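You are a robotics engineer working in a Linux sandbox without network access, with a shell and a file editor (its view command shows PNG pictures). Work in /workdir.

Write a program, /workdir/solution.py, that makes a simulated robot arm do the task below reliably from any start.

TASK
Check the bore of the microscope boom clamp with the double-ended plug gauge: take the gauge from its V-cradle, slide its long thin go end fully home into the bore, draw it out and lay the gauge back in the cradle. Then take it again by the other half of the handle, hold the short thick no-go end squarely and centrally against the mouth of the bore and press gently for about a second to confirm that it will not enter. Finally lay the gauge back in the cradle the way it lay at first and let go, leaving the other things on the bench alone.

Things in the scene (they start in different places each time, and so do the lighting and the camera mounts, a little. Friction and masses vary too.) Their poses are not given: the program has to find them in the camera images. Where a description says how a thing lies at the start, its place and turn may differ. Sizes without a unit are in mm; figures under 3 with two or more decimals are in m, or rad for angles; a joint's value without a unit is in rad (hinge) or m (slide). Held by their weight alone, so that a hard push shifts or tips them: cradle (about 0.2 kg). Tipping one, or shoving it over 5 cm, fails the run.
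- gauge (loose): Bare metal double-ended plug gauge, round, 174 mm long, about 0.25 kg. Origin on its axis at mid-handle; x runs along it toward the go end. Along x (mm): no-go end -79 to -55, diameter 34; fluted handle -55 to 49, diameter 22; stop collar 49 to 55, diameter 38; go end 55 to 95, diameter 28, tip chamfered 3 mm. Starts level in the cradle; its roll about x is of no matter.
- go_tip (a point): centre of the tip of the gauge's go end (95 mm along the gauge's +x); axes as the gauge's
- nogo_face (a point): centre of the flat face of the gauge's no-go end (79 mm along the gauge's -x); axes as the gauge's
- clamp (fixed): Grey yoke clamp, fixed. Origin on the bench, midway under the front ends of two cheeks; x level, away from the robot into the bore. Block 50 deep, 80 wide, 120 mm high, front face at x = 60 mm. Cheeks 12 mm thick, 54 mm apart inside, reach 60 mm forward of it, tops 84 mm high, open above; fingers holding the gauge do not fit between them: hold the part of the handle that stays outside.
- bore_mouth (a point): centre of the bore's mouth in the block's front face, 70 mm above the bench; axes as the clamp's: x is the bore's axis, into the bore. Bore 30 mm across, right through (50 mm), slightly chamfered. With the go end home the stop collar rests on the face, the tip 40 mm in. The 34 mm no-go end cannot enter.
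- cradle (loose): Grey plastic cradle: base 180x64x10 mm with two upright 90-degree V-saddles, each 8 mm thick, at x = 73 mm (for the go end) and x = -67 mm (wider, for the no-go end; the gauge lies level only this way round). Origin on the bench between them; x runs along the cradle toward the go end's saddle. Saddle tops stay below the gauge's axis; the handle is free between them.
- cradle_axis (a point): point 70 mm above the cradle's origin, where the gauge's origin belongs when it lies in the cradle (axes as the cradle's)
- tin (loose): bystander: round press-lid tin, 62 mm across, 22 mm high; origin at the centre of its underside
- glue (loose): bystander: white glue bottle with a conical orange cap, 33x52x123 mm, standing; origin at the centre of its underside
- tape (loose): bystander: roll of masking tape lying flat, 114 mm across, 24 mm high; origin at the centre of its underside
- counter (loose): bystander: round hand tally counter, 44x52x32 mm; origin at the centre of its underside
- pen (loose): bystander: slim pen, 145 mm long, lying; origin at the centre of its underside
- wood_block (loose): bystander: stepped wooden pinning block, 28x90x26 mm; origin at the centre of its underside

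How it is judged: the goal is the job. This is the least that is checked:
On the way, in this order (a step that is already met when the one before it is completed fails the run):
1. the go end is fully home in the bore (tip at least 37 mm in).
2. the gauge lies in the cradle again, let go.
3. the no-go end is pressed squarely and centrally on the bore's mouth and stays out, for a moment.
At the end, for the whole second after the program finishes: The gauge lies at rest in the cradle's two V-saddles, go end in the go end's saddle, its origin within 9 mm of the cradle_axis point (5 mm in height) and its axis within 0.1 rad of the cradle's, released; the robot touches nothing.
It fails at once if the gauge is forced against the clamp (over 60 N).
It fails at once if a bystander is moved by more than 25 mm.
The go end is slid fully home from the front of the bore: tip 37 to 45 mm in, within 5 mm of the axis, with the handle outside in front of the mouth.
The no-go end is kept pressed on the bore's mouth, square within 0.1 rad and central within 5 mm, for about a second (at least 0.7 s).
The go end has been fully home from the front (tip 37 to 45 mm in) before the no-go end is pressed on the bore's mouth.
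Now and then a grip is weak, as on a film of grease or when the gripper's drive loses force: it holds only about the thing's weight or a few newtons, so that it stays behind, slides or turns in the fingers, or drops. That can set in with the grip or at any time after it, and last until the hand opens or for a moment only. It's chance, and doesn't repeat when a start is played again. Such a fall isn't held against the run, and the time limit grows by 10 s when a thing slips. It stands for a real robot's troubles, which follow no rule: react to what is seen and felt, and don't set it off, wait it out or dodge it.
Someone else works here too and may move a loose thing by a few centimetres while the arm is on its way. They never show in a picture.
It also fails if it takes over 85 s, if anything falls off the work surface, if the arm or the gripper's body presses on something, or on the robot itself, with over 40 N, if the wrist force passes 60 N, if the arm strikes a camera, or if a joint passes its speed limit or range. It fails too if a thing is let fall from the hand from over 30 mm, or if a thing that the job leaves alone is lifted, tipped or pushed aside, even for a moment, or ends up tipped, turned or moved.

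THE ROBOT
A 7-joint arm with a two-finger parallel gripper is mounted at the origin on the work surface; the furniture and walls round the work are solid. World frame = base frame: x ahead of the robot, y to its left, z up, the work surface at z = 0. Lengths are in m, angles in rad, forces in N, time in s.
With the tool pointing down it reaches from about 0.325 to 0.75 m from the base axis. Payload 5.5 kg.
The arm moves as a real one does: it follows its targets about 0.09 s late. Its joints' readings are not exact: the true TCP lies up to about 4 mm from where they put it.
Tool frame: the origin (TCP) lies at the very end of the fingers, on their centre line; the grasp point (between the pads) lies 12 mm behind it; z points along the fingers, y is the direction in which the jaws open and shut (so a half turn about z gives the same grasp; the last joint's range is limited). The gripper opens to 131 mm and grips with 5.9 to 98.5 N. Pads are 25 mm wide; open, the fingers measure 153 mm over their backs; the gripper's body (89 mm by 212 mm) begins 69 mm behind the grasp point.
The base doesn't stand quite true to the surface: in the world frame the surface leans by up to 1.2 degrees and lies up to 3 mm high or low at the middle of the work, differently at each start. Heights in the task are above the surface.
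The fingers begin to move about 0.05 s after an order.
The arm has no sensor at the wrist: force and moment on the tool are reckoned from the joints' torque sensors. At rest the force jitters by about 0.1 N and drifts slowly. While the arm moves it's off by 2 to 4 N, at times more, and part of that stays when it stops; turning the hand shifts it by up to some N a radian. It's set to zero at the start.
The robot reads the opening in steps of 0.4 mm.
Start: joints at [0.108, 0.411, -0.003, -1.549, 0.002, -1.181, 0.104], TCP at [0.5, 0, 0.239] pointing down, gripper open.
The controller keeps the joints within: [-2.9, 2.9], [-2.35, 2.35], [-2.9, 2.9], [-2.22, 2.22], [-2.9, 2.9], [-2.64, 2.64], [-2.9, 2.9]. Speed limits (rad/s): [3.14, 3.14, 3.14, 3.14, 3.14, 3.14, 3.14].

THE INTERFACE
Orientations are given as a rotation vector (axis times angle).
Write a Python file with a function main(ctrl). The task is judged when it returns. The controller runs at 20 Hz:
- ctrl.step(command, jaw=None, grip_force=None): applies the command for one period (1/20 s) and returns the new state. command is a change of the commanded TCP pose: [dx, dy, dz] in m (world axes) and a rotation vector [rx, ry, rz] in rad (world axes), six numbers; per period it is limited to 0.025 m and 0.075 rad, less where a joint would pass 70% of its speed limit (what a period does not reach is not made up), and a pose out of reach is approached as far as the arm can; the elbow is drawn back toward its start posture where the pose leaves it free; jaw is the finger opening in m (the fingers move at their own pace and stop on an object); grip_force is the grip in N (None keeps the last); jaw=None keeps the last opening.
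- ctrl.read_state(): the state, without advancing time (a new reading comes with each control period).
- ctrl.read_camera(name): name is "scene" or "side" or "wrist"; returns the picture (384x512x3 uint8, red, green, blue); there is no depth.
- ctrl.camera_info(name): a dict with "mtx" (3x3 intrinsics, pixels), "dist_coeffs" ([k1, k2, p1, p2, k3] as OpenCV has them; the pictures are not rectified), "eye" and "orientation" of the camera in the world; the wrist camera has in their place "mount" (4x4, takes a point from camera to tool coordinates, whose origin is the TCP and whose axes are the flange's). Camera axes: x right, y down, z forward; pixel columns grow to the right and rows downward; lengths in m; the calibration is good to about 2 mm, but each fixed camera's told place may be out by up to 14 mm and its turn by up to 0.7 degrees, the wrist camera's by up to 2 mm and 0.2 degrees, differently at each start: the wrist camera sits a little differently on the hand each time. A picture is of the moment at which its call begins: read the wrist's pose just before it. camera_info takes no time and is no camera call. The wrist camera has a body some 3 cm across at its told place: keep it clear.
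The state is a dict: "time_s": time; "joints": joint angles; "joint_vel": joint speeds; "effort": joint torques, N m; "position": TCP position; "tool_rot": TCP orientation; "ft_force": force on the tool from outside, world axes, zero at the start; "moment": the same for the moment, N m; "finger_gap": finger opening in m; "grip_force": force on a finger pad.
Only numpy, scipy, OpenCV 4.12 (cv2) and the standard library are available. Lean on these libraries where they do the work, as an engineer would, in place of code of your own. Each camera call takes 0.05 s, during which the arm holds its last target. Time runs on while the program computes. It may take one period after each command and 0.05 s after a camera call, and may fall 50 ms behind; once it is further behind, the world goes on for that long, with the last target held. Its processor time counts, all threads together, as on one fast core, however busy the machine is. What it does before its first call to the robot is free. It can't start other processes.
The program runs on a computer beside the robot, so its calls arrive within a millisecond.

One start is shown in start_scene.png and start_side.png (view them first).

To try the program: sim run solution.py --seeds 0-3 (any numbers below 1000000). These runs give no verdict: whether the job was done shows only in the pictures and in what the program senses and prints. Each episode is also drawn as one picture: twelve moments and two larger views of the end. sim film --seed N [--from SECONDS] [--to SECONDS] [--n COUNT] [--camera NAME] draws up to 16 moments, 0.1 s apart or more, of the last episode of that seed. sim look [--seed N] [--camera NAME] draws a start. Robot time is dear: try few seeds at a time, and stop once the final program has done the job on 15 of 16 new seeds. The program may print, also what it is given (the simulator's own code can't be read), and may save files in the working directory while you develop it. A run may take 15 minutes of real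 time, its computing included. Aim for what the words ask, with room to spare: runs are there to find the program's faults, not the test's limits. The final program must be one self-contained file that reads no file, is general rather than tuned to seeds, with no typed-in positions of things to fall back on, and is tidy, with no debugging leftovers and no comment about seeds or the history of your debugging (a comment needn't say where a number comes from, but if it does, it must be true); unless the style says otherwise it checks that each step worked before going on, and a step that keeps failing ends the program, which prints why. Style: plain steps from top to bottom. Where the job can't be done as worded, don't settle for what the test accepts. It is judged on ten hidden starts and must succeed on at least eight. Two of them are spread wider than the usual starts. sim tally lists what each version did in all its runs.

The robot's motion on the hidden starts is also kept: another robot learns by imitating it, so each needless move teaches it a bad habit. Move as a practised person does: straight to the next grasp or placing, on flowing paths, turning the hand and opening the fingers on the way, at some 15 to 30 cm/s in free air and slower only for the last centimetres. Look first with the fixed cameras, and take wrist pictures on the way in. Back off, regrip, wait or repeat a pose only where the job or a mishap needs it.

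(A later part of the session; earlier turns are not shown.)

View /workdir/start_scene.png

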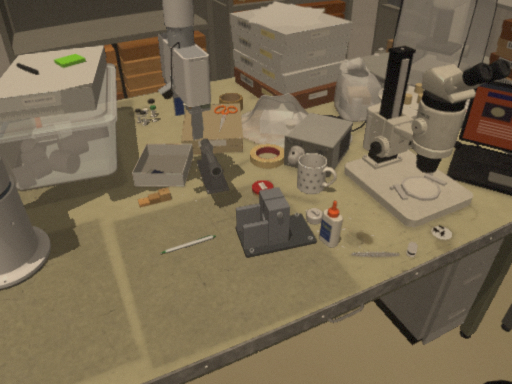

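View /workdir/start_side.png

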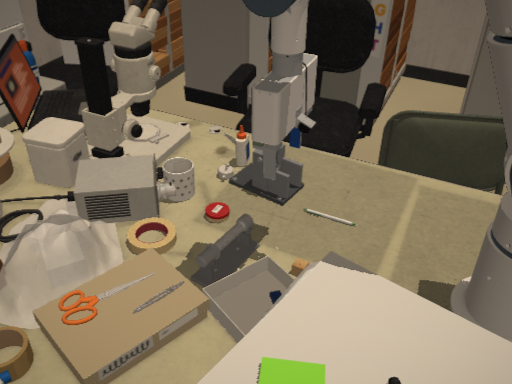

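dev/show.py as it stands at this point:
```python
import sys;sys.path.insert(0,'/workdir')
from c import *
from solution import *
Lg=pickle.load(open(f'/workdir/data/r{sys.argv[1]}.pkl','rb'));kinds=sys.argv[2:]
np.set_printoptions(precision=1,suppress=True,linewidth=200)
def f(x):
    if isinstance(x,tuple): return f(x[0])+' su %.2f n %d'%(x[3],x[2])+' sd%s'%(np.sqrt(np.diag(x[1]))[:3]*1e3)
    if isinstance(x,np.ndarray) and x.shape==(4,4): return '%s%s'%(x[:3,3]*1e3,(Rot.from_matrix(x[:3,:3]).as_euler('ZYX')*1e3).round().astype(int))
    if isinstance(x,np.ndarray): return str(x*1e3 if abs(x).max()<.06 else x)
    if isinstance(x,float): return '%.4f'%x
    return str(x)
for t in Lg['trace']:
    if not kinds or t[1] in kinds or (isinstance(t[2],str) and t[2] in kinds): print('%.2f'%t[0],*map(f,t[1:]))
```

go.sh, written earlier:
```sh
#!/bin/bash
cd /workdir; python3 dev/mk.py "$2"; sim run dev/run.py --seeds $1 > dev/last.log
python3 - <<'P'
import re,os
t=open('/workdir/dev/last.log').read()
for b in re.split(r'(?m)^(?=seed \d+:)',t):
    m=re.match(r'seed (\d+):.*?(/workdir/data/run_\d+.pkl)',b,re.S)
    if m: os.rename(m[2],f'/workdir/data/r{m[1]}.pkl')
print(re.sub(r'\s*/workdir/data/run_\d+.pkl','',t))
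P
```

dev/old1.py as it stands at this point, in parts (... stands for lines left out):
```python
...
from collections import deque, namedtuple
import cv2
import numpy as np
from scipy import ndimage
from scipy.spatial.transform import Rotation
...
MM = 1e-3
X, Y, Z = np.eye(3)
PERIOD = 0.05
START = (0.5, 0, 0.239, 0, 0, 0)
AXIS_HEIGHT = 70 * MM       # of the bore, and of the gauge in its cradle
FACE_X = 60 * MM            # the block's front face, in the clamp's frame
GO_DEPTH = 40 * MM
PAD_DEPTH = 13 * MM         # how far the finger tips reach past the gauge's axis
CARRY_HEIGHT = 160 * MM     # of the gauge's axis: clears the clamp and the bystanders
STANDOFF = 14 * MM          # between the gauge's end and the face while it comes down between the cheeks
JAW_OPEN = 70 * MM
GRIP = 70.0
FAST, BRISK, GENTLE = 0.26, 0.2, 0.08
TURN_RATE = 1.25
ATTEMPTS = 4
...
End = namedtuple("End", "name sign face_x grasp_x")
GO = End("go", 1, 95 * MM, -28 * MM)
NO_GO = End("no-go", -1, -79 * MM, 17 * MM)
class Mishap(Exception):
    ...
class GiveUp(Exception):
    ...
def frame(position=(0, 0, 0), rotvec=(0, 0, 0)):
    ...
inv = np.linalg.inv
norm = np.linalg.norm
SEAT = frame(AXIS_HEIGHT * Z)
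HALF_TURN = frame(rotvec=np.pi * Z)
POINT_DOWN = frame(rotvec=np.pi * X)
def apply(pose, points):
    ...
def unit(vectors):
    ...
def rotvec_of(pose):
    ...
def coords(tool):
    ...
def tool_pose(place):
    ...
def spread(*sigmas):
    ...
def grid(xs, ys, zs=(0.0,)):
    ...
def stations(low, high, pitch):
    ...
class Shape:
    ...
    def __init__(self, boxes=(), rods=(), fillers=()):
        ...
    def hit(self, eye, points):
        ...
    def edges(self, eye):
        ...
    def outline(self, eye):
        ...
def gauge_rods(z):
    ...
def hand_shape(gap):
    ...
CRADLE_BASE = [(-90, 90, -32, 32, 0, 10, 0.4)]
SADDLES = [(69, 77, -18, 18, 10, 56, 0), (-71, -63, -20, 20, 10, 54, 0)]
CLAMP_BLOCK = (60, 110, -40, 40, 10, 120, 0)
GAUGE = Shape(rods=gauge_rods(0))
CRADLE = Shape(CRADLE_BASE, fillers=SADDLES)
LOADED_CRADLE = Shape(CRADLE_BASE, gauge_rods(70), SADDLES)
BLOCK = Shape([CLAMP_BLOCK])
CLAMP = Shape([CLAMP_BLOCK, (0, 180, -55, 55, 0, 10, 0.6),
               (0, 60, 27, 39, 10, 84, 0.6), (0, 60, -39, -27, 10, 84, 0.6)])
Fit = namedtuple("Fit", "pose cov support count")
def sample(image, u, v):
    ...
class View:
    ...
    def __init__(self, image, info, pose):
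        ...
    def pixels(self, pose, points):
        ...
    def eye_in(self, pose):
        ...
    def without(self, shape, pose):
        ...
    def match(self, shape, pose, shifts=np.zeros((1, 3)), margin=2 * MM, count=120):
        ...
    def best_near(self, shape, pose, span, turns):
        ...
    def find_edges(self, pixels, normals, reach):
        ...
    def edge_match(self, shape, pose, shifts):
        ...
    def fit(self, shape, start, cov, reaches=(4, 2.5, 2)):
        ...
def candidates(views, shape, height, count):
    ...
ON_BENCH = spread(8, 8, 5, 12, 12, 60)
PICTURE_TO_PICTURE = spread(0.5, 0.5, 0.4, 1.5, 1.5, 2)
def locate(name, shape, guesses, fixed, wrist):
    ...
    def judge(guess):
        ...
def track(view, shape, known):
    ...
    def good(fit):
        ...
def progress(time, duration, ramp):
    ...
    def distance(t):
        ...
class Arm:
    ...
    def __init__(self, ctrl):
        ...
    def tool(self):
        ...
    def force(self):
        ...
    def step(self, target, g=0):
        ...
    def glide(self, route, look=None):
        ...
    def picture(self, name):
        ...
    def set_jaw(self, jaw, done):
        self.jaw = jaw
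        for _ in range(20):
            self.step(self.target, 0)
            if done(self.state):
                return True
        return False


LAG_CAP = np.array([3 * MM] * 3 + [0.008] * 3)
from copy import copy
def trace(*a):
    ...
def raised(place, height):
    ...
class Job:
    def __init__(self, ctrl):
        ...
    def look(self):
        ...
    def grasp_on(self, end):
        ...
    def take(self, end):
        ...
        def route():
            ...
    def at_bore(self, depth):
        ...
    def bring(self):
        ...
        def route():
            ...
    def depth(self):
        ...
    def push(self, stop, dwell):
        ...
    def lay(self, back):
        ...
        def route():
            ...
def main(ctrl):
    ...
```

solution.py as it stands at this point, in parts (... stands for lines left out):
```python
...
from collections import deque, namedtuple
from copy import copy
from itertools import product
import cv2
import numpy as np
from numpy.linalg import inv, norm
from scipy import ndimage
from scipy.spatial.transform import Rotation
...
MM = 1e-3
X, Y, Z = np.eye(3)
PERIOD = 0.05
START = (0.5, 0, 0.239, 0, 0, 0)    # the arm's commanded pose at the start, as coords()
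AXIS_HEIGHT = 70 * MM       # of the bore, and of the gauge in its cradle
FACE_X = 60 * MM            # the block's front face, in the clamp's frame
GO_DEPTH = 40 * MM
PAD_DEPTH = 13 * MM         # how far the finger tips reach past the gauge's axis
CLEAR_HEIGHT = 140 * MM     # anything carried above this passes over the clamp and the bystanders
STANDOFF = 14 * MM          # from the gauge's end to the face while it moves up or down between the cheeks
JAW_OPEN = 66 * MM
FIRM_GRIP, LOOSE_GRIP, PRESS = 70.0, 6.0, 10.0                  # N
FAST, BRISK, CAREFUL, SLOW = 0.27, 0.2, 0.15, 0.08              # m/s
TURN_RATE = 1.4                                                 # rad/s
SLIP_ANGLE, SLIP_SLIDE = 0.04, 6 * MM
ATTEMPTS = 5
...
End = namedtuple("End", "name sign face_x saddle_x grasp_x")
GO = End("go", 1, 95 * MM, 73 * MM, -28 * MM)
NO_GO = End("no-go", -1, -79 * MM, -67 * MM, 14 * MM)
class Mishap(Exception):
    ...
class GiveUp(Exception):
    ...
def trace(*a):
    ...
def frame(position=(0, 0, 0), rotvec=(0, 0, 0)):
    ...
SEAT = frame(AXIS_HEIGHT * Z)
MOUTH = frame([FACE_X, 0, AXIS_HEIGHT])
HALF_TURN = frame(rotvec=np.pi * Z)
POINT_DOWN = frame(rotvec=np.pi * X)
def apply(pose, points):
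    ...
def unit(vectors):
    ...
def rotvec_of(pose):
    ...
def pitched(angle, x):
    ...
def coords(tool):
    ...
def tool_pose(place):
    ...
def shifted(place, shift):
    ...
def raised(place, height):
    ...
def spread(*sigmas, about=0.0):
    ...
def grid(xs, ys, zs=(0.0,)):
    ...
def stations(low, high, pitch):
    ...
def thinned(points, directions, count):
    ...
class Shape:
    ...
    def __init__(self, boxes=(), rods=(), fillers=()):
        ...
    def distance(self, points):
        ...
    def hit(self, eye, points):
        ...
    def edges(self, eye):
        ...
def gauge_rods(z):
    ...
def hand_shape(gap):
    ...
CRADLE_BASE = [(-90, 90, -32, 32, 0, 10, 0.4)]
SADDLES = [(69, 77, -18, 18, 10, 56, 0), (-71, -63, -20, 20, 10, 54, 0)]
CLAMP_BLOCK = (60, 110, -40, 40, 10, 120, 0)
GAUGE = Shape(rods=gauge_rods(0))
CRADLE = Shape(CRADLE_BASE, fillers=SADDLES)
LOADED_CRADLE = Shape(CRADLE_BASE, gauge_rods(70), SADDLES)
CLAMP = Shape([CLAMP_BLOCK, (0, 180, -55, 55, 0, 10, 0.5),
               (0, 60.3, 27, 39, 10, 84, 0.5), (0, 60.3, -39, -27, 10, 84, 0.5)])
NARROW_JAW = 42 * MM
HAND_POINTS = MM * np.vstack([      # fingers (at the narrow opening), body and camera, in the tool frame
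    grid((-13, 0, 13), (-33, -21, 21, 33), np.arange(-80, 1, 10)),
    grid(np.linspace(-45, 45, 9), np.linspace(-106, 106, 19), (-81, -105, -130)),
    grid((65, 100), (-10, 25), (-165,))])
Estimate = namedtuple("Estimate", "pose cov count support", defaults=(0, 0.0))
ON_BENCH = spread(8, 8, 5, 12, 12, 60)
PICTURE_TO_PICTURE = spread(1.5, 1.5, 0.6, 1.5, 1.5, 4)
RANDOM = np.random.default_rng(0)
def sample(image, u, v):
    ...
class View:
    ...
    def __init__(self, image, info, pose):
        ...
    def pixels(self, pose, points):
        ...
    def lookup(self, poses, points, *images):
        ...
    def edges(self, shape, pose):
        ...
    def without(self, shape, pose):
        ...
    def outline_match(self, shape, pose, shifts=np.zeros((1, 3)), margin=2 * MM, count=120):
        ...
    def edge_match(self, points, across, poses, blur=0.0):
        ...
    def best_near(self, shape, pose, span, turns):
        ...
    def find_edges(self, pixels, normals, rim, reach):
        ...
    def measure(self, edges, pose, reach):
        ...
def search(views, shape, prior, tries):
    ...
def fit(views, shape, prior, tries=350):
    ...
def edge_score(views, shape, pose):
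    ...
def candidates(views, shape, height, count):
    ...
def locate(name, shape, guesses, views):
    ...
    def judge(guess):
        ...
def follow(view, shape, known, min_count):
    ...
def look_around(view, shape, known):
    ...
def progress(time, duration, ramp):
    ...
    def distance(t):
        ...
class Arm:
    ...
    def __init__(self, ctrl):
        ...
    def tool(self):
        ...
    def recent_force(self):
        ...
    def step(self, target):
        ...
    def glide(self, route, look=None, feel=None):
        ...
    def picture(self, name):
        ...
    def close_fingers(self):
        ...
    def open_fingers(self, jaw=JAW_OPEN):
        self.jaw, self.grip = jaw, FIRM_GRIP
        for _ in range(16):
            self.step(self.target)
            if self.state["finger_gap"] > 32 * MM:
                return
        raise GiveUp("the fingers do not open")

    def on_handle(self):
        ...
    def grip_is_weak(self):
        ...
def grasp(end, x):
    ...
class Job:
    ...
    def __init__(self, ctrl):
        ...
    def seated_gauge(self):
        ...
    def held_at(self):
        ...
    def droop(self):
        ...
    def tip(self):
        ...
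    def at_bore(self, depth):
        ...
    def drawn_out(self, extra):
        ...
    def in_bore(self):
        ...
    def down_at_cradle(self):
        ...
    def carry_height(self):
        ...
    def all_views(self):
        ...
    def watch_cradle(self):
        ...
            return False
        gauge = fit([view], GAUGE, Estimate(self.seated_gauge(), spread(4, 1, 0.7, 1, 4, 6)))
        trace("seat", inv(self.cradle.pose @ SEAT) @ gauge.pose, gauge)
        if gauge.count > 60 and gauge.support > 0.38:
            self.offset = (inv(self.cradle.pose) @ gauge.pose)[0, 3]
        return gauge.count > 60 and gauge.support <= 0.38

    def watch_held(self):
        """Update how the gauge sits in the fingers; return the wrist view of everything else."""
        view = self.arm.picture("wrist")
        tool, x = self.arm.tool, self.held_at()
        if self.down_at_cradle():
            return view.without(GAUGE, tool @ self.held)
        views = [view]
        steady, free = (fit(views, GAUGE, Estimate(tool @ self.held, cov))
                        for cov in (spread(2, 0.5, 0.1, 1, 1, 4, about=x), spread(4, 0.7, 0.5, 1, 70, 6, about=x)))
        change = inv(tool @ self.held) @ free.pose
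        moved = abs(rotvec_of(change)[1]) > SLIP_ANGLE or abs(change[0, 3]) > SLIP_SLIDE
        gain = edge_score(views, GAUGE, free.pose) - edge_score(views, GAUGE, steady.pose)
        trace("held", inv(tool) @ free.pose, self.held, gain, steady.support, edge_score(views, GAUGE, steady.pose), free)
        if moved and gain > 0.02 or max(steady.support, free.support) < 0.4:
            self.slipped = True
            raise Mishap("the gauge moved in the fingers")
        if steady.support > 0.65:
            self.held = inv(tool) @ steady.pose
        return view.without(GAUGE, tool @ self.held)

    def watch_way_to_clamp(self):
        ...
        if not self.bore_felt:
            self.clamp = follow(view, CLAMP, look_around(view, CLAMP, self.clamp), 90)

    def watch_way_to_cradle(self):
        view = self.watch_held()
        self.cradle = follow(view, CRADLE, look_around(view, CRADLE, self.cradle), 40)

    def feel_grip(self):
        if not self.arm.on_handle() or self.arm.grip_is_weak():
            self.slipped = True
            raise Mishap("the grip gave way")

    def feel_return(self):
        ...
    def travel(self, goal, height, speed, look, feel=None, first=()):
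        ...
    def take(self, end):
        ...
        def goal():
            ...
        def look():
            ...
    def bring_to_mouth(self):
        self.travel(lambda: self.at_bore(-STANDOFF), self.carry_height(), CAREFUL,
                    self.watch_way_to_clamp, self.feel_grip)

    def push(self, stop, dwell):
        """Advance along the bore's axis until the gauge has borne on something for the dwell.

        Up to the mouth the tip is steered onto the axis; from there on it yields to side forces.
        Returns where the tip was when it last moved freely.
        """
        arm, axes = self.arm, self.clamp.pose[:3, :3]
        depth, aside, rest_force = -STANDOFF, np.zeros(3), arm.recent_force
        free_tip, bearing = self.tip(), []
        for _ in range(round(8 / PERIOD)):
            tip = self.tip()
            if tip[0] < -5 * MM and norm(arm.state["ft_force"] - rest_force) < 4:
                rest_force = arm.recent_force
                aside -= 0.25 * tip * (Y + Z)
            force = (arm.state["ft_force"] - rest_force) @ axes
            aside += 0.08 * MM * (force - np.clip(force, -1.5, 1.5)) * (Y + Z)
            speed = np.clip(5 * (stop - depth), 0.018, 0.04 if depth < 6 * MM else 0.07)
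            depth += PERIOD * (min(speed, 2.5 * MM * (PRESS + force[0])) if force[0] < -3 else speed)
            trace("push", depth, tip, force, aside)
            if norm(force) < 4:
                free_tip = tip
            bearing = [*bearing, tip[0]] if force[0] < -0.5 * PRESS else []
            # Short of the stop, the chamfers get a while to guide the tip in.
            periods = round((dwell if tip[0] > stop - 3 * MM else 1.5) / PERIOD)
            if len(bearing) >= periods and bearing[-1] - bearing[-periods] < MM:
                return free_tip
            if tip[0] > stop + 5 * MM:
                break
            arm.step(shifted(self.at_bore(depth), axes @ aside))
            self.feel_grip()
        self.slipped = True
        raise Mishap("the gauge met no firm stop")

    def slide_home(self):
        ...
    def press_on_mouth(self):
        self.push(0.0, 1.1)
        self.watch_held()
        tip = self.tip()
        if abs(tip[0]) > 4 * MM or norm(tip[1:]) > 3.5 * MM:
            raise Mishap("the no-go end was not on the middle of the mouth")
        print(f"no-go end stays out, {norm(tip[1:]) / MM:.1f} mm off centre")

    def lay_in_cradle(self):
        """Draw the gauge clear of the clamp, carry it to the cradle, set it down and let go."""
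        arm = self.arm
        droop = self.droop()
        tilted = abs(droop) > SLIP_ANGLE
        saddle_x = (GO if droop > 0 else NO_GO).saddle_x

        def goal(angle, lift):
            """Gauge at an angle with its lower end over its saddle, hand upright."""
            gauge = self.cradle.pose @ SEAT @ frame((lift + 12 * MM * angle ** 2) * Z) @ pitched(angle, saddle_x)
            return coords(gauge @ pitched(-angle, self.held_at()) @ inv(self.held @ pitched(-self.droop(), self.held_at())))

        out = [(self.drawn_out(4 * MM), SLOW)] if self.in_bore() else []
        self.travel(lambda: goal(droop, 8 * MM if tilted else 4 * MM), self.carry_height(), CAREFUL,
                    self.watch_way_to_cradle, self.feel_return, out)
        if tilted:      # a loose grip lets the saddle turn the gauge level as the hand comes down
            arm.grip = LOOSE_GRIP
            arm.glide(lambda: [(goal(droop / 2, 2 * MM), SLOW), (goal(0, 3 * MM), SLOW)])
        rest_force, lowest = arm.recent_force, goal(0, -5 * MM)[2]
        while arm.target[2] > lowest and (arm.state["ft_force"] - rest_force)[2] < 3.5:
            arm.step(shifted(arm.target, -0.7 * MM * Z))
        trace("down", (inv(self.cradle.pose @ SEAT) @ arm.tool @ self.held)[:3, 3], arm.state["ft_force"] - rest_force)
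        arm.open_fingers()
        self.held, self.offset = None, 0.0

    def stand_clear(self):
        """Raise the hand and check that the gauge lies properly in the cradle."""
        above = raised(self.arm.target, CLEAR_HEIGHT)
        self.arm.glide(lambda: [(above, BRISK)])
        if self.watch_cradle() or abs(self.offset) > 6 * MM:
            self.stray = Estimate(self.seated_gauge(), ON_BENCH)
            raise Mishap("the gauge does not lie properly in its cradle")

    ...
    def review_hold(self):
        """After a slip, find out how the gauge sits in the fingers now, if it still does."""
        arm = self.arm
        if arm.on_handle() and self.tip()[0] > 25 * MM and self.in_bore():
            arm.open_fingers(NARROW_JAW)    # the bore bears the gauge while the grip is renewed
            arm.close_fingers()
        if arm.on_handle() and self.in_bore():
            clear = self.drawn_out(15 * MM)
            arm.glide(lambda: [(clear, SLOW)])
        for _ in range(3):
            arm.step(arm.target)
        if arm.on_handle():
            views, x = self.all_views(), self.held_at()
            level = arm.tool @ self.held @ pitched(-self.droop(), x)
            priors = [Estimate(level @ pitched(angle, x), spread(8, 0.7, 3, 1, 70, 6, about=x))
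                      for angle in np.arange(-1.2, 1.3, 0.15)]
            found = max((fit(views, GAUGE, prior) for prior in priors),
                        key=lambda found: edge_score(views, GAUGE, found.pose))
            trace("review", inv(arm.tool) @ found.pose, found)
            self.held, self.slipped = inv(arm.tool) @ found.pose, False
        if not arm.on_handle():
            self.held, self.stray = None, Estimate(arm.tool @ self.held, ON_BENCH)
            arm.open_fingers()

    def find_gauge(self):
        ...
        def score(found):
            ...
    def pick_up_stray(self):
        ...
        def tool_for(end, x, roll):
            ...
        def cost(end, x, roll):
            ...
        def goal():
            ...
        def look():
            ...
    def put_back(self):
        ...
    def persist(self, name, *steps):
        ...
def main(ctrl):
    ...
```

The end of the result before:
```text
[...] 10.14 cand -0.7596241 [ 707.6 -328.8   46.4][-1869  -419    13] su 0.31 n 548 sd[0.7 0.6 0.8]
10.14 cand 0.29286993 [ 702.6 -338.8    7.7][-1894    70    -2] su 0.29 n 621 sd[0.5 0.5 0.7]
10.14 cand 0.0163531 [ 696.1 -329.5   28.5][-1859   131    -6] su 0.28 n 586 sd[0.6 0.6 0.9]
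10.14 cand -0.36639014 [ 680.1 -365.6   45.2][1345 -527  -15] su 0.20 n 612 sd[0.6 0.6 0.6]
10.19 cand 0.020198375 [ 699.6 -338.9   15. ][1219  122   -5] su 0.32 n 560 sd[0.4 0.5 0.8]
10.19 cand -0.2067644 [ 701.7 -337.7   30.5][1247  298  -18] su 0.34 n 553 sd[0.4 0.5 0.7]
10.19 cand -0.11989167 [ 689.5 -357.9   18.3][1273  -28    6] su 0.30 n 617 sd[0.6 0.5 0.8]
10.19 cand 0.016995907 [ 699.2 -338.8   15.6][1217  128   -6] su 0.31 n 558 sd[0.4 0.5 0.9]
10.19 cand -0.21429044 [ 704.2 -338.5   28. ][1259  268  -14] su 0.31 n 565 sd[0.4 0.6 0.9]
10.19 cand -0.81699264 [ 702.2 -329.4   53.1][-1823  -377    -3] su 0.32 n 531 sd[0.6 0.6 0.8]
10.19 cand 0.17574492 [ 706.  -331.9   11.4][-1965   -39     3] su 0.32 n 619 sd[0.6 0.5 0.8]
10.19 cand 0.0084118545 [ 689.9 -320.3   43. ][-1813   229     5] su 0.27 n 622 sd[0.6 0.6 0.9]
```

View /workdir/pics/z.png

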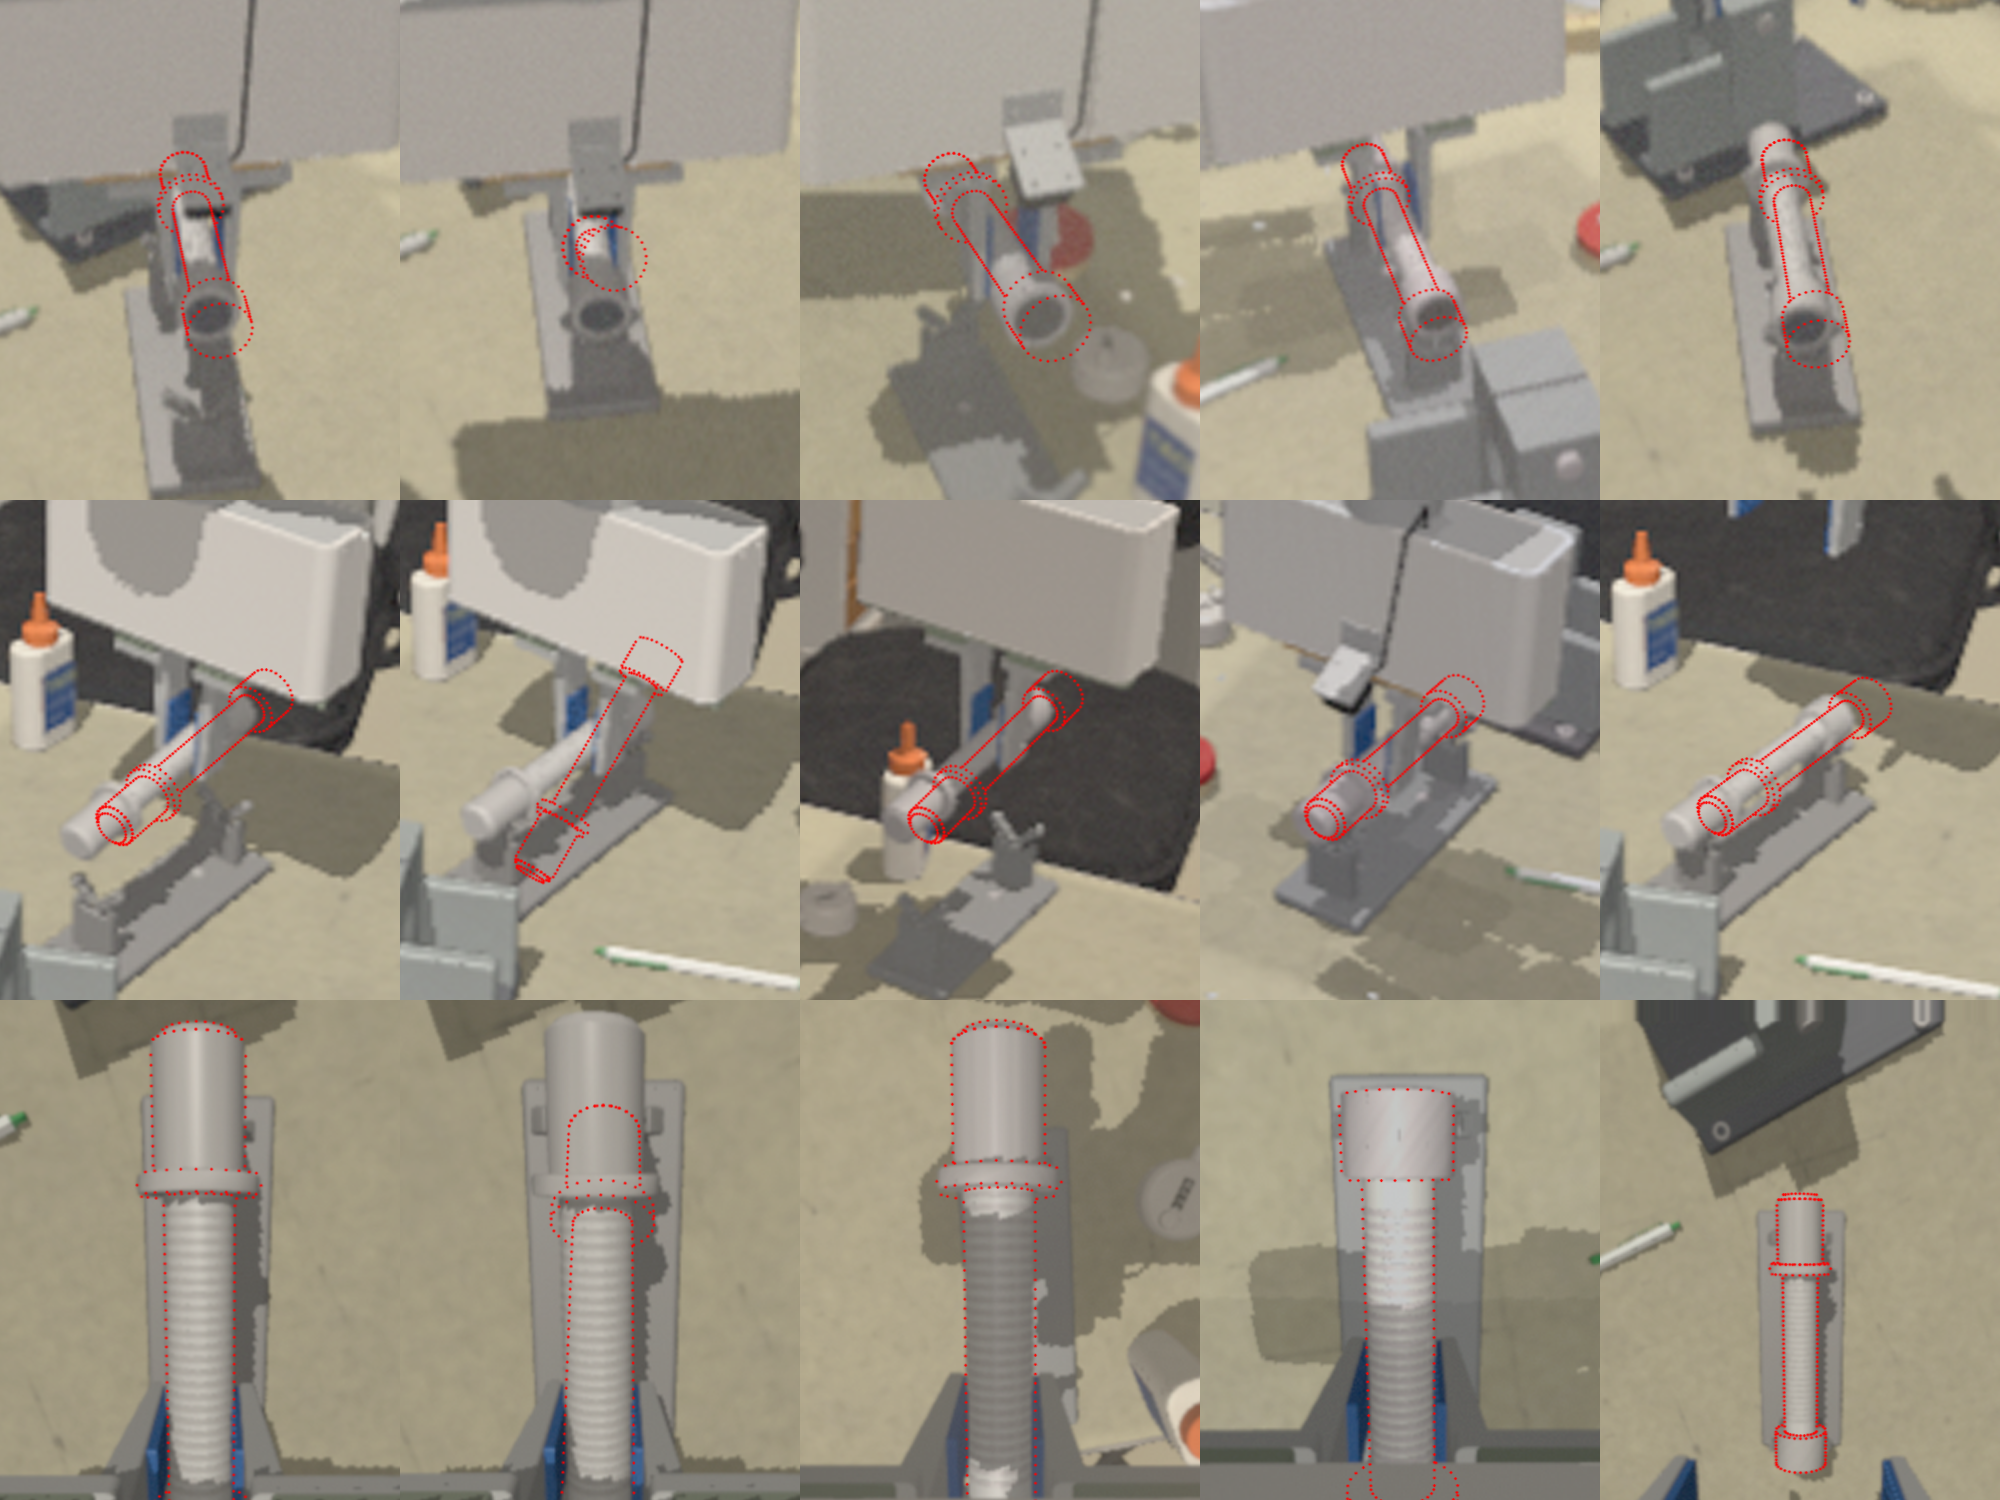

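```bash
cd /workdir; python3 - <<'E'
s=open('solution.py').read()
def rep(a,b):
    global s
    assert a in s,a
    s=s.replace(a,b)
def cut(a,b,new):
    global s
    i=s.index(a);j=s.index(b,i);s=s[:i]+new+s[j:]
cut('    def watch_held','    def feel_grip','''    def watch_held(self, tolerance=SLIP_ANGLE):
        """Update how the gauge sits in the fingers; return the wrist view of everything else."""
        view = self.arm.picture("wrist")
        gauge, x = self.arm.tool @ self.held, self.held_at()
        if not self.down_at_cradle():
            steady, free = (fit([view], GAUGE, Estimate(gauge, cov)) for cov in
                            (spread(2, 0.5, 0.1, 1, 1, 4, about=x), spread(4, 0.7, 0.5, 1, 70, 6, about=x)))
            change = inv(gauge) @ free.pose
            turn = abs(rotvec_of(change)[1])
            gain = edge_score([view], GAUGE, free.pose) - edge_score([view], GAUGE, steady.pose)
            trace("held", inv(self.arm.tool) @ free.pose, self.held, gain, steady.support, free)
            moved = gain > 0.02 and (turn > SLIP_ANGLE or abs(change[0, 3]) > SLIP_SLIDE)
            if moved and turn > tolerance or max(steady.support, free.support) < 0.4:
                self.slipped = True
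                raise Mishap("the gauge moved in the fingers")
            gauge = free.pose if moved else steady.pose if steady.support > 0.65 else gauge
            self.held = inv(self.arm.tool) @ gauge
        return view.without(GAUGE, gauge)

    def watch_way_to_clamp(self):
        view = self.watch_held()
        if not self.bore_felt:
            self.clamp = follow(view, CLAMP, look_around(view, CLAMP, self.clamp), 90)

    def watch_way_to_cradle(self):
        view = self.watch_held(tolerance=0.2)
        self.cradle = follow(view, CRADLE, look_around(view, CRADLE, self.cradle), 40)

''')
rep('''        for _ in range(round(8 / PERIOD)):
            tip = self.tip()
            if tip[0] < -5 * MM and norm(arm.state["ft_force"] - rest_force) < 4:
                rest_force = arm.recent_force
                aside -= 0.25 * tip * (Y + Z)
            force = (arm.state["ft_force"] - rest_force) @ axes
            aside += 0.08 * MM * (force - np.clip(force, -1.5, 1.5)) * (Y + Z)
''','''        for count in range(round(8 / PERIOD)):
            tip = self.tip()
            if tip[0] < -5 * MM and norm(arm.state["ft_force"] - rest_force) < 4:
                rest_force = arm.recent_force
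            force = (arm.state["ft_force"] - rest_force) @ axes
            if self.end is GO and tip[0] > -2 * MM:
                aside += 0.08 * MM * (force - np.clip(force, -1.5, 1.5)) * (Y + Z)
            elif count > 2:
                aside = np.clip(aside - 0.12 * tip * (Y + Z), -4 * MM, 4 * MM)
''')
rep("Up to the mouth the tip is steered onto the axis; from there on it yields to side forces.","The tip is steered onto the axis, but the go end yields to side forces once it is in the mouth.")
cut('    def lay_in_cradle','    def stand_clear','''    def over_cradle(self, share, lift):
        """The place of the upright tool that puts the gauge's lower end over its saddle, if the gauge
        still has this share of its droop."""
        droop, x = self.droop(), self.held_at()
        angle, low_end = share * droop, GO if droop > 0 else NO_GO
        lift += 12 * MM * angle ** 2 + 40 * MM * min(abs(angle), 0.1)   # a slanted rod rides higher in a V
        gauge = self.cradle.pose @ SEAT @ frame(lift * Z) @ pitched(angle, low_end.saddle_x)
        return coords(gauge @ pitched(droop - angle, x) @ inv(self.held))

    def lay_in_cradle(self):
        """Draw the gauge clear of the clamp, carry it to the cradle, set it down and let go."""
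        arm = self.arm
        out = [(self.drawn_out(4 * MM), SLOW)] if self.in_bore() else []
        self.travel(lambda: self.over_cradle(1, 3.5 * MM), self.carry_height(), CAREFUL,
                    self.watch_way_to_cradle, self.feel_return, out)
        if abs(self.droop()) > SLIP_ANGLE:      # in a loose grip the saddle turns the gauge level
            arm.grip = LOOSE_GRIP
            arm.glide(lambda: [(self.over_cradle(0.5, 0), SLOW), (self.over_cradle(0, 3 * MM), SLOW)])
        rest_force, lowest = arm.recent_force, self.over_cradle(0, -4 * MM)[2]
        while arm.target[2] > lowest and (arm.state["ft_force"] - rest_force)[2] < 3.5:
            arm.step(shifted(arm.target, -0.6 * MM * Z))
        trace("down", (inv(self.cradle.pose @ SEAT) @ arm.tool @ self.held)[:3, 3], arm.state["ft_force"] - rest_force)
        arm.open_fingers()
        self.held, self.offset = None, 0.0

''')
cut('        for _ in range(3):\n            arm.step(arm.target)','        if not arm.on_handle():\n            self.held, self.stray','''        lift = arm.target[2] - self.over_cradle(0, 0)[2]
        if arm.on_handle() and not (self.down_at_cradle() and lift < 12 * MM):
            for _ in range(2):
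                arm.step(arm.target)
            views, x = [arm.picture("wrist")], self.held_at()
            level = arm.tool @ self.held @ pitched(-self.droop(), x) @ frame(-MM * Z)
            priors = [Estimate(level @ pitched(angle, x), spread(8, 0.7, 1.5, 1, 70, 6, about=x))
                      for angle in np.arange(-1.2, 1.3, 0.15)]
            found = max((fit(views, GAUGE, prior) for prior in priors),
                        key=lambda found: edge_score(views, GAUGE, found.pose))
            trace("review", inv(arm.tool) @ found.pose, found)
            self.held = inv(arm.tool) @ found.pose
        self.slipped = False
''')
rep('''        self.jaw, self.grip = jaw, FIRM_GRIP
''','''        self.jaw = jaw
''')
open('solution.py','w').write(s)
E
cat >> dev/rec.py <<'E'
def inject(grasp_no,delays,dur,jaw=0.03):
    """let the gauge go for a while, hiding the opening from the program"""
    import random
    delay=random.SystemRandom().choice(delays);d=random.SystemRandom().choice(dur);print('inject',grasp_no,delay,d)
    S=dict(n=0,t0=None,last=None);orig=_Rec.step
    def fake(st):
        if S['t0'] is not None and S['t0']<st['time_s']<S['t0']+d+.16 and S['last']==0:
            st=dict(st,finger_gap=min(st['finger_gap'],.0214))
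        return st
    def step(s,cmd,jaw_=None,grip_force=None,**k):
        j=k.get('jaw');t=s.c.read_state()['time_s']
        if j==0 and S['last']!=0:
            S['n']+=1
            if S['n']==grasp_no: S['t0']=t+.3+delay
        S['last']=j
        if S['t0'] is not None and S['t0']<=t<S['t0']+d and j==0: j=jaw
        return fake(orig(s,cmd,jaw=j,grip_force=grip_force))
    _Rec.step=step;_Rec.read_state=lambda s:fake(s.c.read_state())
E
dev/go.sh 15-18 "inject(1,[0.9,1.3,1.7,2.1,2.5],[0.3])"; cd dev; for s in 15 16 17 18; do echo == $s; python3 show.py $s review down choice stray; done
```

```text
seed 15: ran (43.99 s, 1.74 s of it while the program computed)
  peaks (forces smoothed over 0.04 s; joint_speed as a share of its limit): {'wrist_N': 15.61, 'joint_speed': 0.53}
  printed:
    inject 1 2.1 0.3
    during the go check: the grip gave way
    while putting the gauge back: the grip gave way
    go end home, 40.5 mm in
    during the no-go check: the gauge moved in the fingers
    no-go end stays out, 0.3 mm off centre
    done: the gauge lies in its cradle
seed 16: ran (20.6 s, 3.8 s of it while the program computed)
  peaks (forces smoothed over 0.04 s; joint_speed as a share of its limit): {'wrist_N': 5.39, 'joint_speed': 0.7}
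  printed:
    inject 1 0.9 0.3
    during the go check: the grip gave way
    while putting the gauge back: the grip gave way
    while putting the gauge back: the fingers missed the handle
    while putting the gauge back: the gauge is not where it was seen
    while putting the gauge back: the gauge is not where it was seen
    while putting the gauge back: the gauge is not to be seen
    stopped: the gauge could not be put back in its cradle
seed 17: ran (12.89 s, 3.89 s of it while the program computed)
  peaks (forces smoothed over 0.04 s; joint_speed as a share of its limit): {'wrist_N': 13.52, 'joint_speed': 0.46}
  printed:
    inject 1 2.5 0.3
    during the go check: the grip gave way
    during the go check: the grip gave way
    while putting the gauge back: the grip gave way
    while putting the gauge back: the gauge is not to be seen
    while putting the gauge back: the gauge is not to be seen
    while putting the gauge back: the gauge is not to be seen
    while putting the gauge back: the gauge is not to be seen
    stopped: the gauge could not be put back in its cradle
seed 18: ran (43.23 s, 2.42 s of it while the program computed)
  peaks (forces smoothed over 0.04 s; joint_speed as a share of its limit): {'wrist_N': 18.31, 'joint_speed': 0.56}
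  printed:
    inject 1 0.9 0.3
    during the go check: the grip gave way
    while putting the gauge back: the grip gave way
    while putting the gauge back: the grip gave way
    go end home, 40.3 mm in
    no-go end stays out, 0.3 mm off centre
    done: the gauge lies in its cradle
seed 15 drawn, picture: /workdir/pics/film_46_15.png
seed 16 drawn, picture: /workdir/pics/film_46_16.png
seed 17 drawn, picture: /workdir/pics/film_46_17.png
seed 18 drawn, picture: /workdir/pics/film_46_18.png
4 run

== 15
6.02 review [ 27.1  -2.1 -61.9][  -1 1075 3135] [467.6 -35.5 179.4][  217 -1070    14] su 0.27 n 52 sd[0.4 0.4 1.1]
8.43 choice go 0.0070 0.0000 -7.9842
9.22 stray [456.4 -45.9  17.2][181 -66   3] su 0.82 n 202 sd[0.3 0.1 1. ]
9.78 stray [456.6 -45.4  17.7][182 -61   3] su 0.86 n 144 sd[0.3 0.2 1.2]
14.72 down [ 0.1  0.3 -0. ] [-0.9  3.2 11.2]
25.38 down [0.1 0.9 0.5] [1.2 1.  8.4]
30.60 review [ 13.3  -2.7 -12.4][3138   95 3140] [ 502.4 -200.8  158. ][1988 -102   -7] su 0.88 n 68 sd[0.4 0.2 1.2]
32.85 down [-0.1 -0.5 -4.9] [1.4 0.7 3.3]
41.55 down [ 0.  -0.3  0.8] [-0.8  3.6 13.9]
== 16
4.86 review [18.4 -1.4 -1.4][   -3  -575 -3140] [ 497.7 -272.9  147. ][1403  572   10] su 0.31 n 135 sd[1.  0.3 1.3]
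7.03 choice go 0.0070 0.0000 -7.9124
7.62 stray [ 480.9 -289.3   77.6][1538   -9    8] su 0.42 n 186 sd[0.4 0.3 1.3]
8.32 stray [ 482.4 -288.6   78.2][1552  -12    7] su 0.56 n 138 sd[0.3 0.3 1.4]
12.29 choice go 0.0070 0.0000 -7.5344
13.69 stray [ 538.1 -476.7    7.9][-12 -18   0] su 0.37 n 225 sd[0.7 0.2 1.4]
15.66 choice go 0.0070 0.0000 -7.6947
17.41 stray [672.9 -87.7  45.5][-945  417  -54] su 0.18 n 165 sd[0.4 1.1 1.9]
== 17
4.67 down [-0.7 -0.4  0.4] [-3.   0.8  6.9]
6.67 review [38.8  0.8 18.3][  12 -644 3136] [ 440.2 -290.9  128.1][1183  629   -6] su 0.36 n 151 sd[1.  0.3 1.2]
== 18
4.79 review [16.8  0.6 -0.7][   7 -507 3139] [ 492.9 -278.   146. ][1106  496  -13] su 0.26 n 138 sd[1.3 0.4 1.3]
6.99 choice go -0.0120 0.0000 -7.5968
7.69 stray [ 495.9 -277.2   50.6][1014 -375   11] su 0.77 n 212 sd[0.2 0.2 0.9]
8.29 stray [ 496.6 -276.1   50.1][1013 -371   12] su 0.80 n 147 sd[0.2 0.2 1.2]
12.66 choice go 0.0070 0.0000 -7.9976
13.36 stray [ 490.5 -275.7   50.4][1005 -366   14] su 0.81 n 206 sd[0.3 0.2 1. ]
13.96 stray [ 491.1 -274.6   49.5][1001 -363   15] su 0.73 n 146 sd[0.2 0.2 1.2]
18.26 down [-0.6  0.  -1.8] [-2.7  2.6 14.9]
28.66 down [-0.1  0.6 -0.7] [ 1.4  0.6 11.1]
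40.81 down [-0.2  0.4 -1.4] [1.6 0.1 4.2]
```

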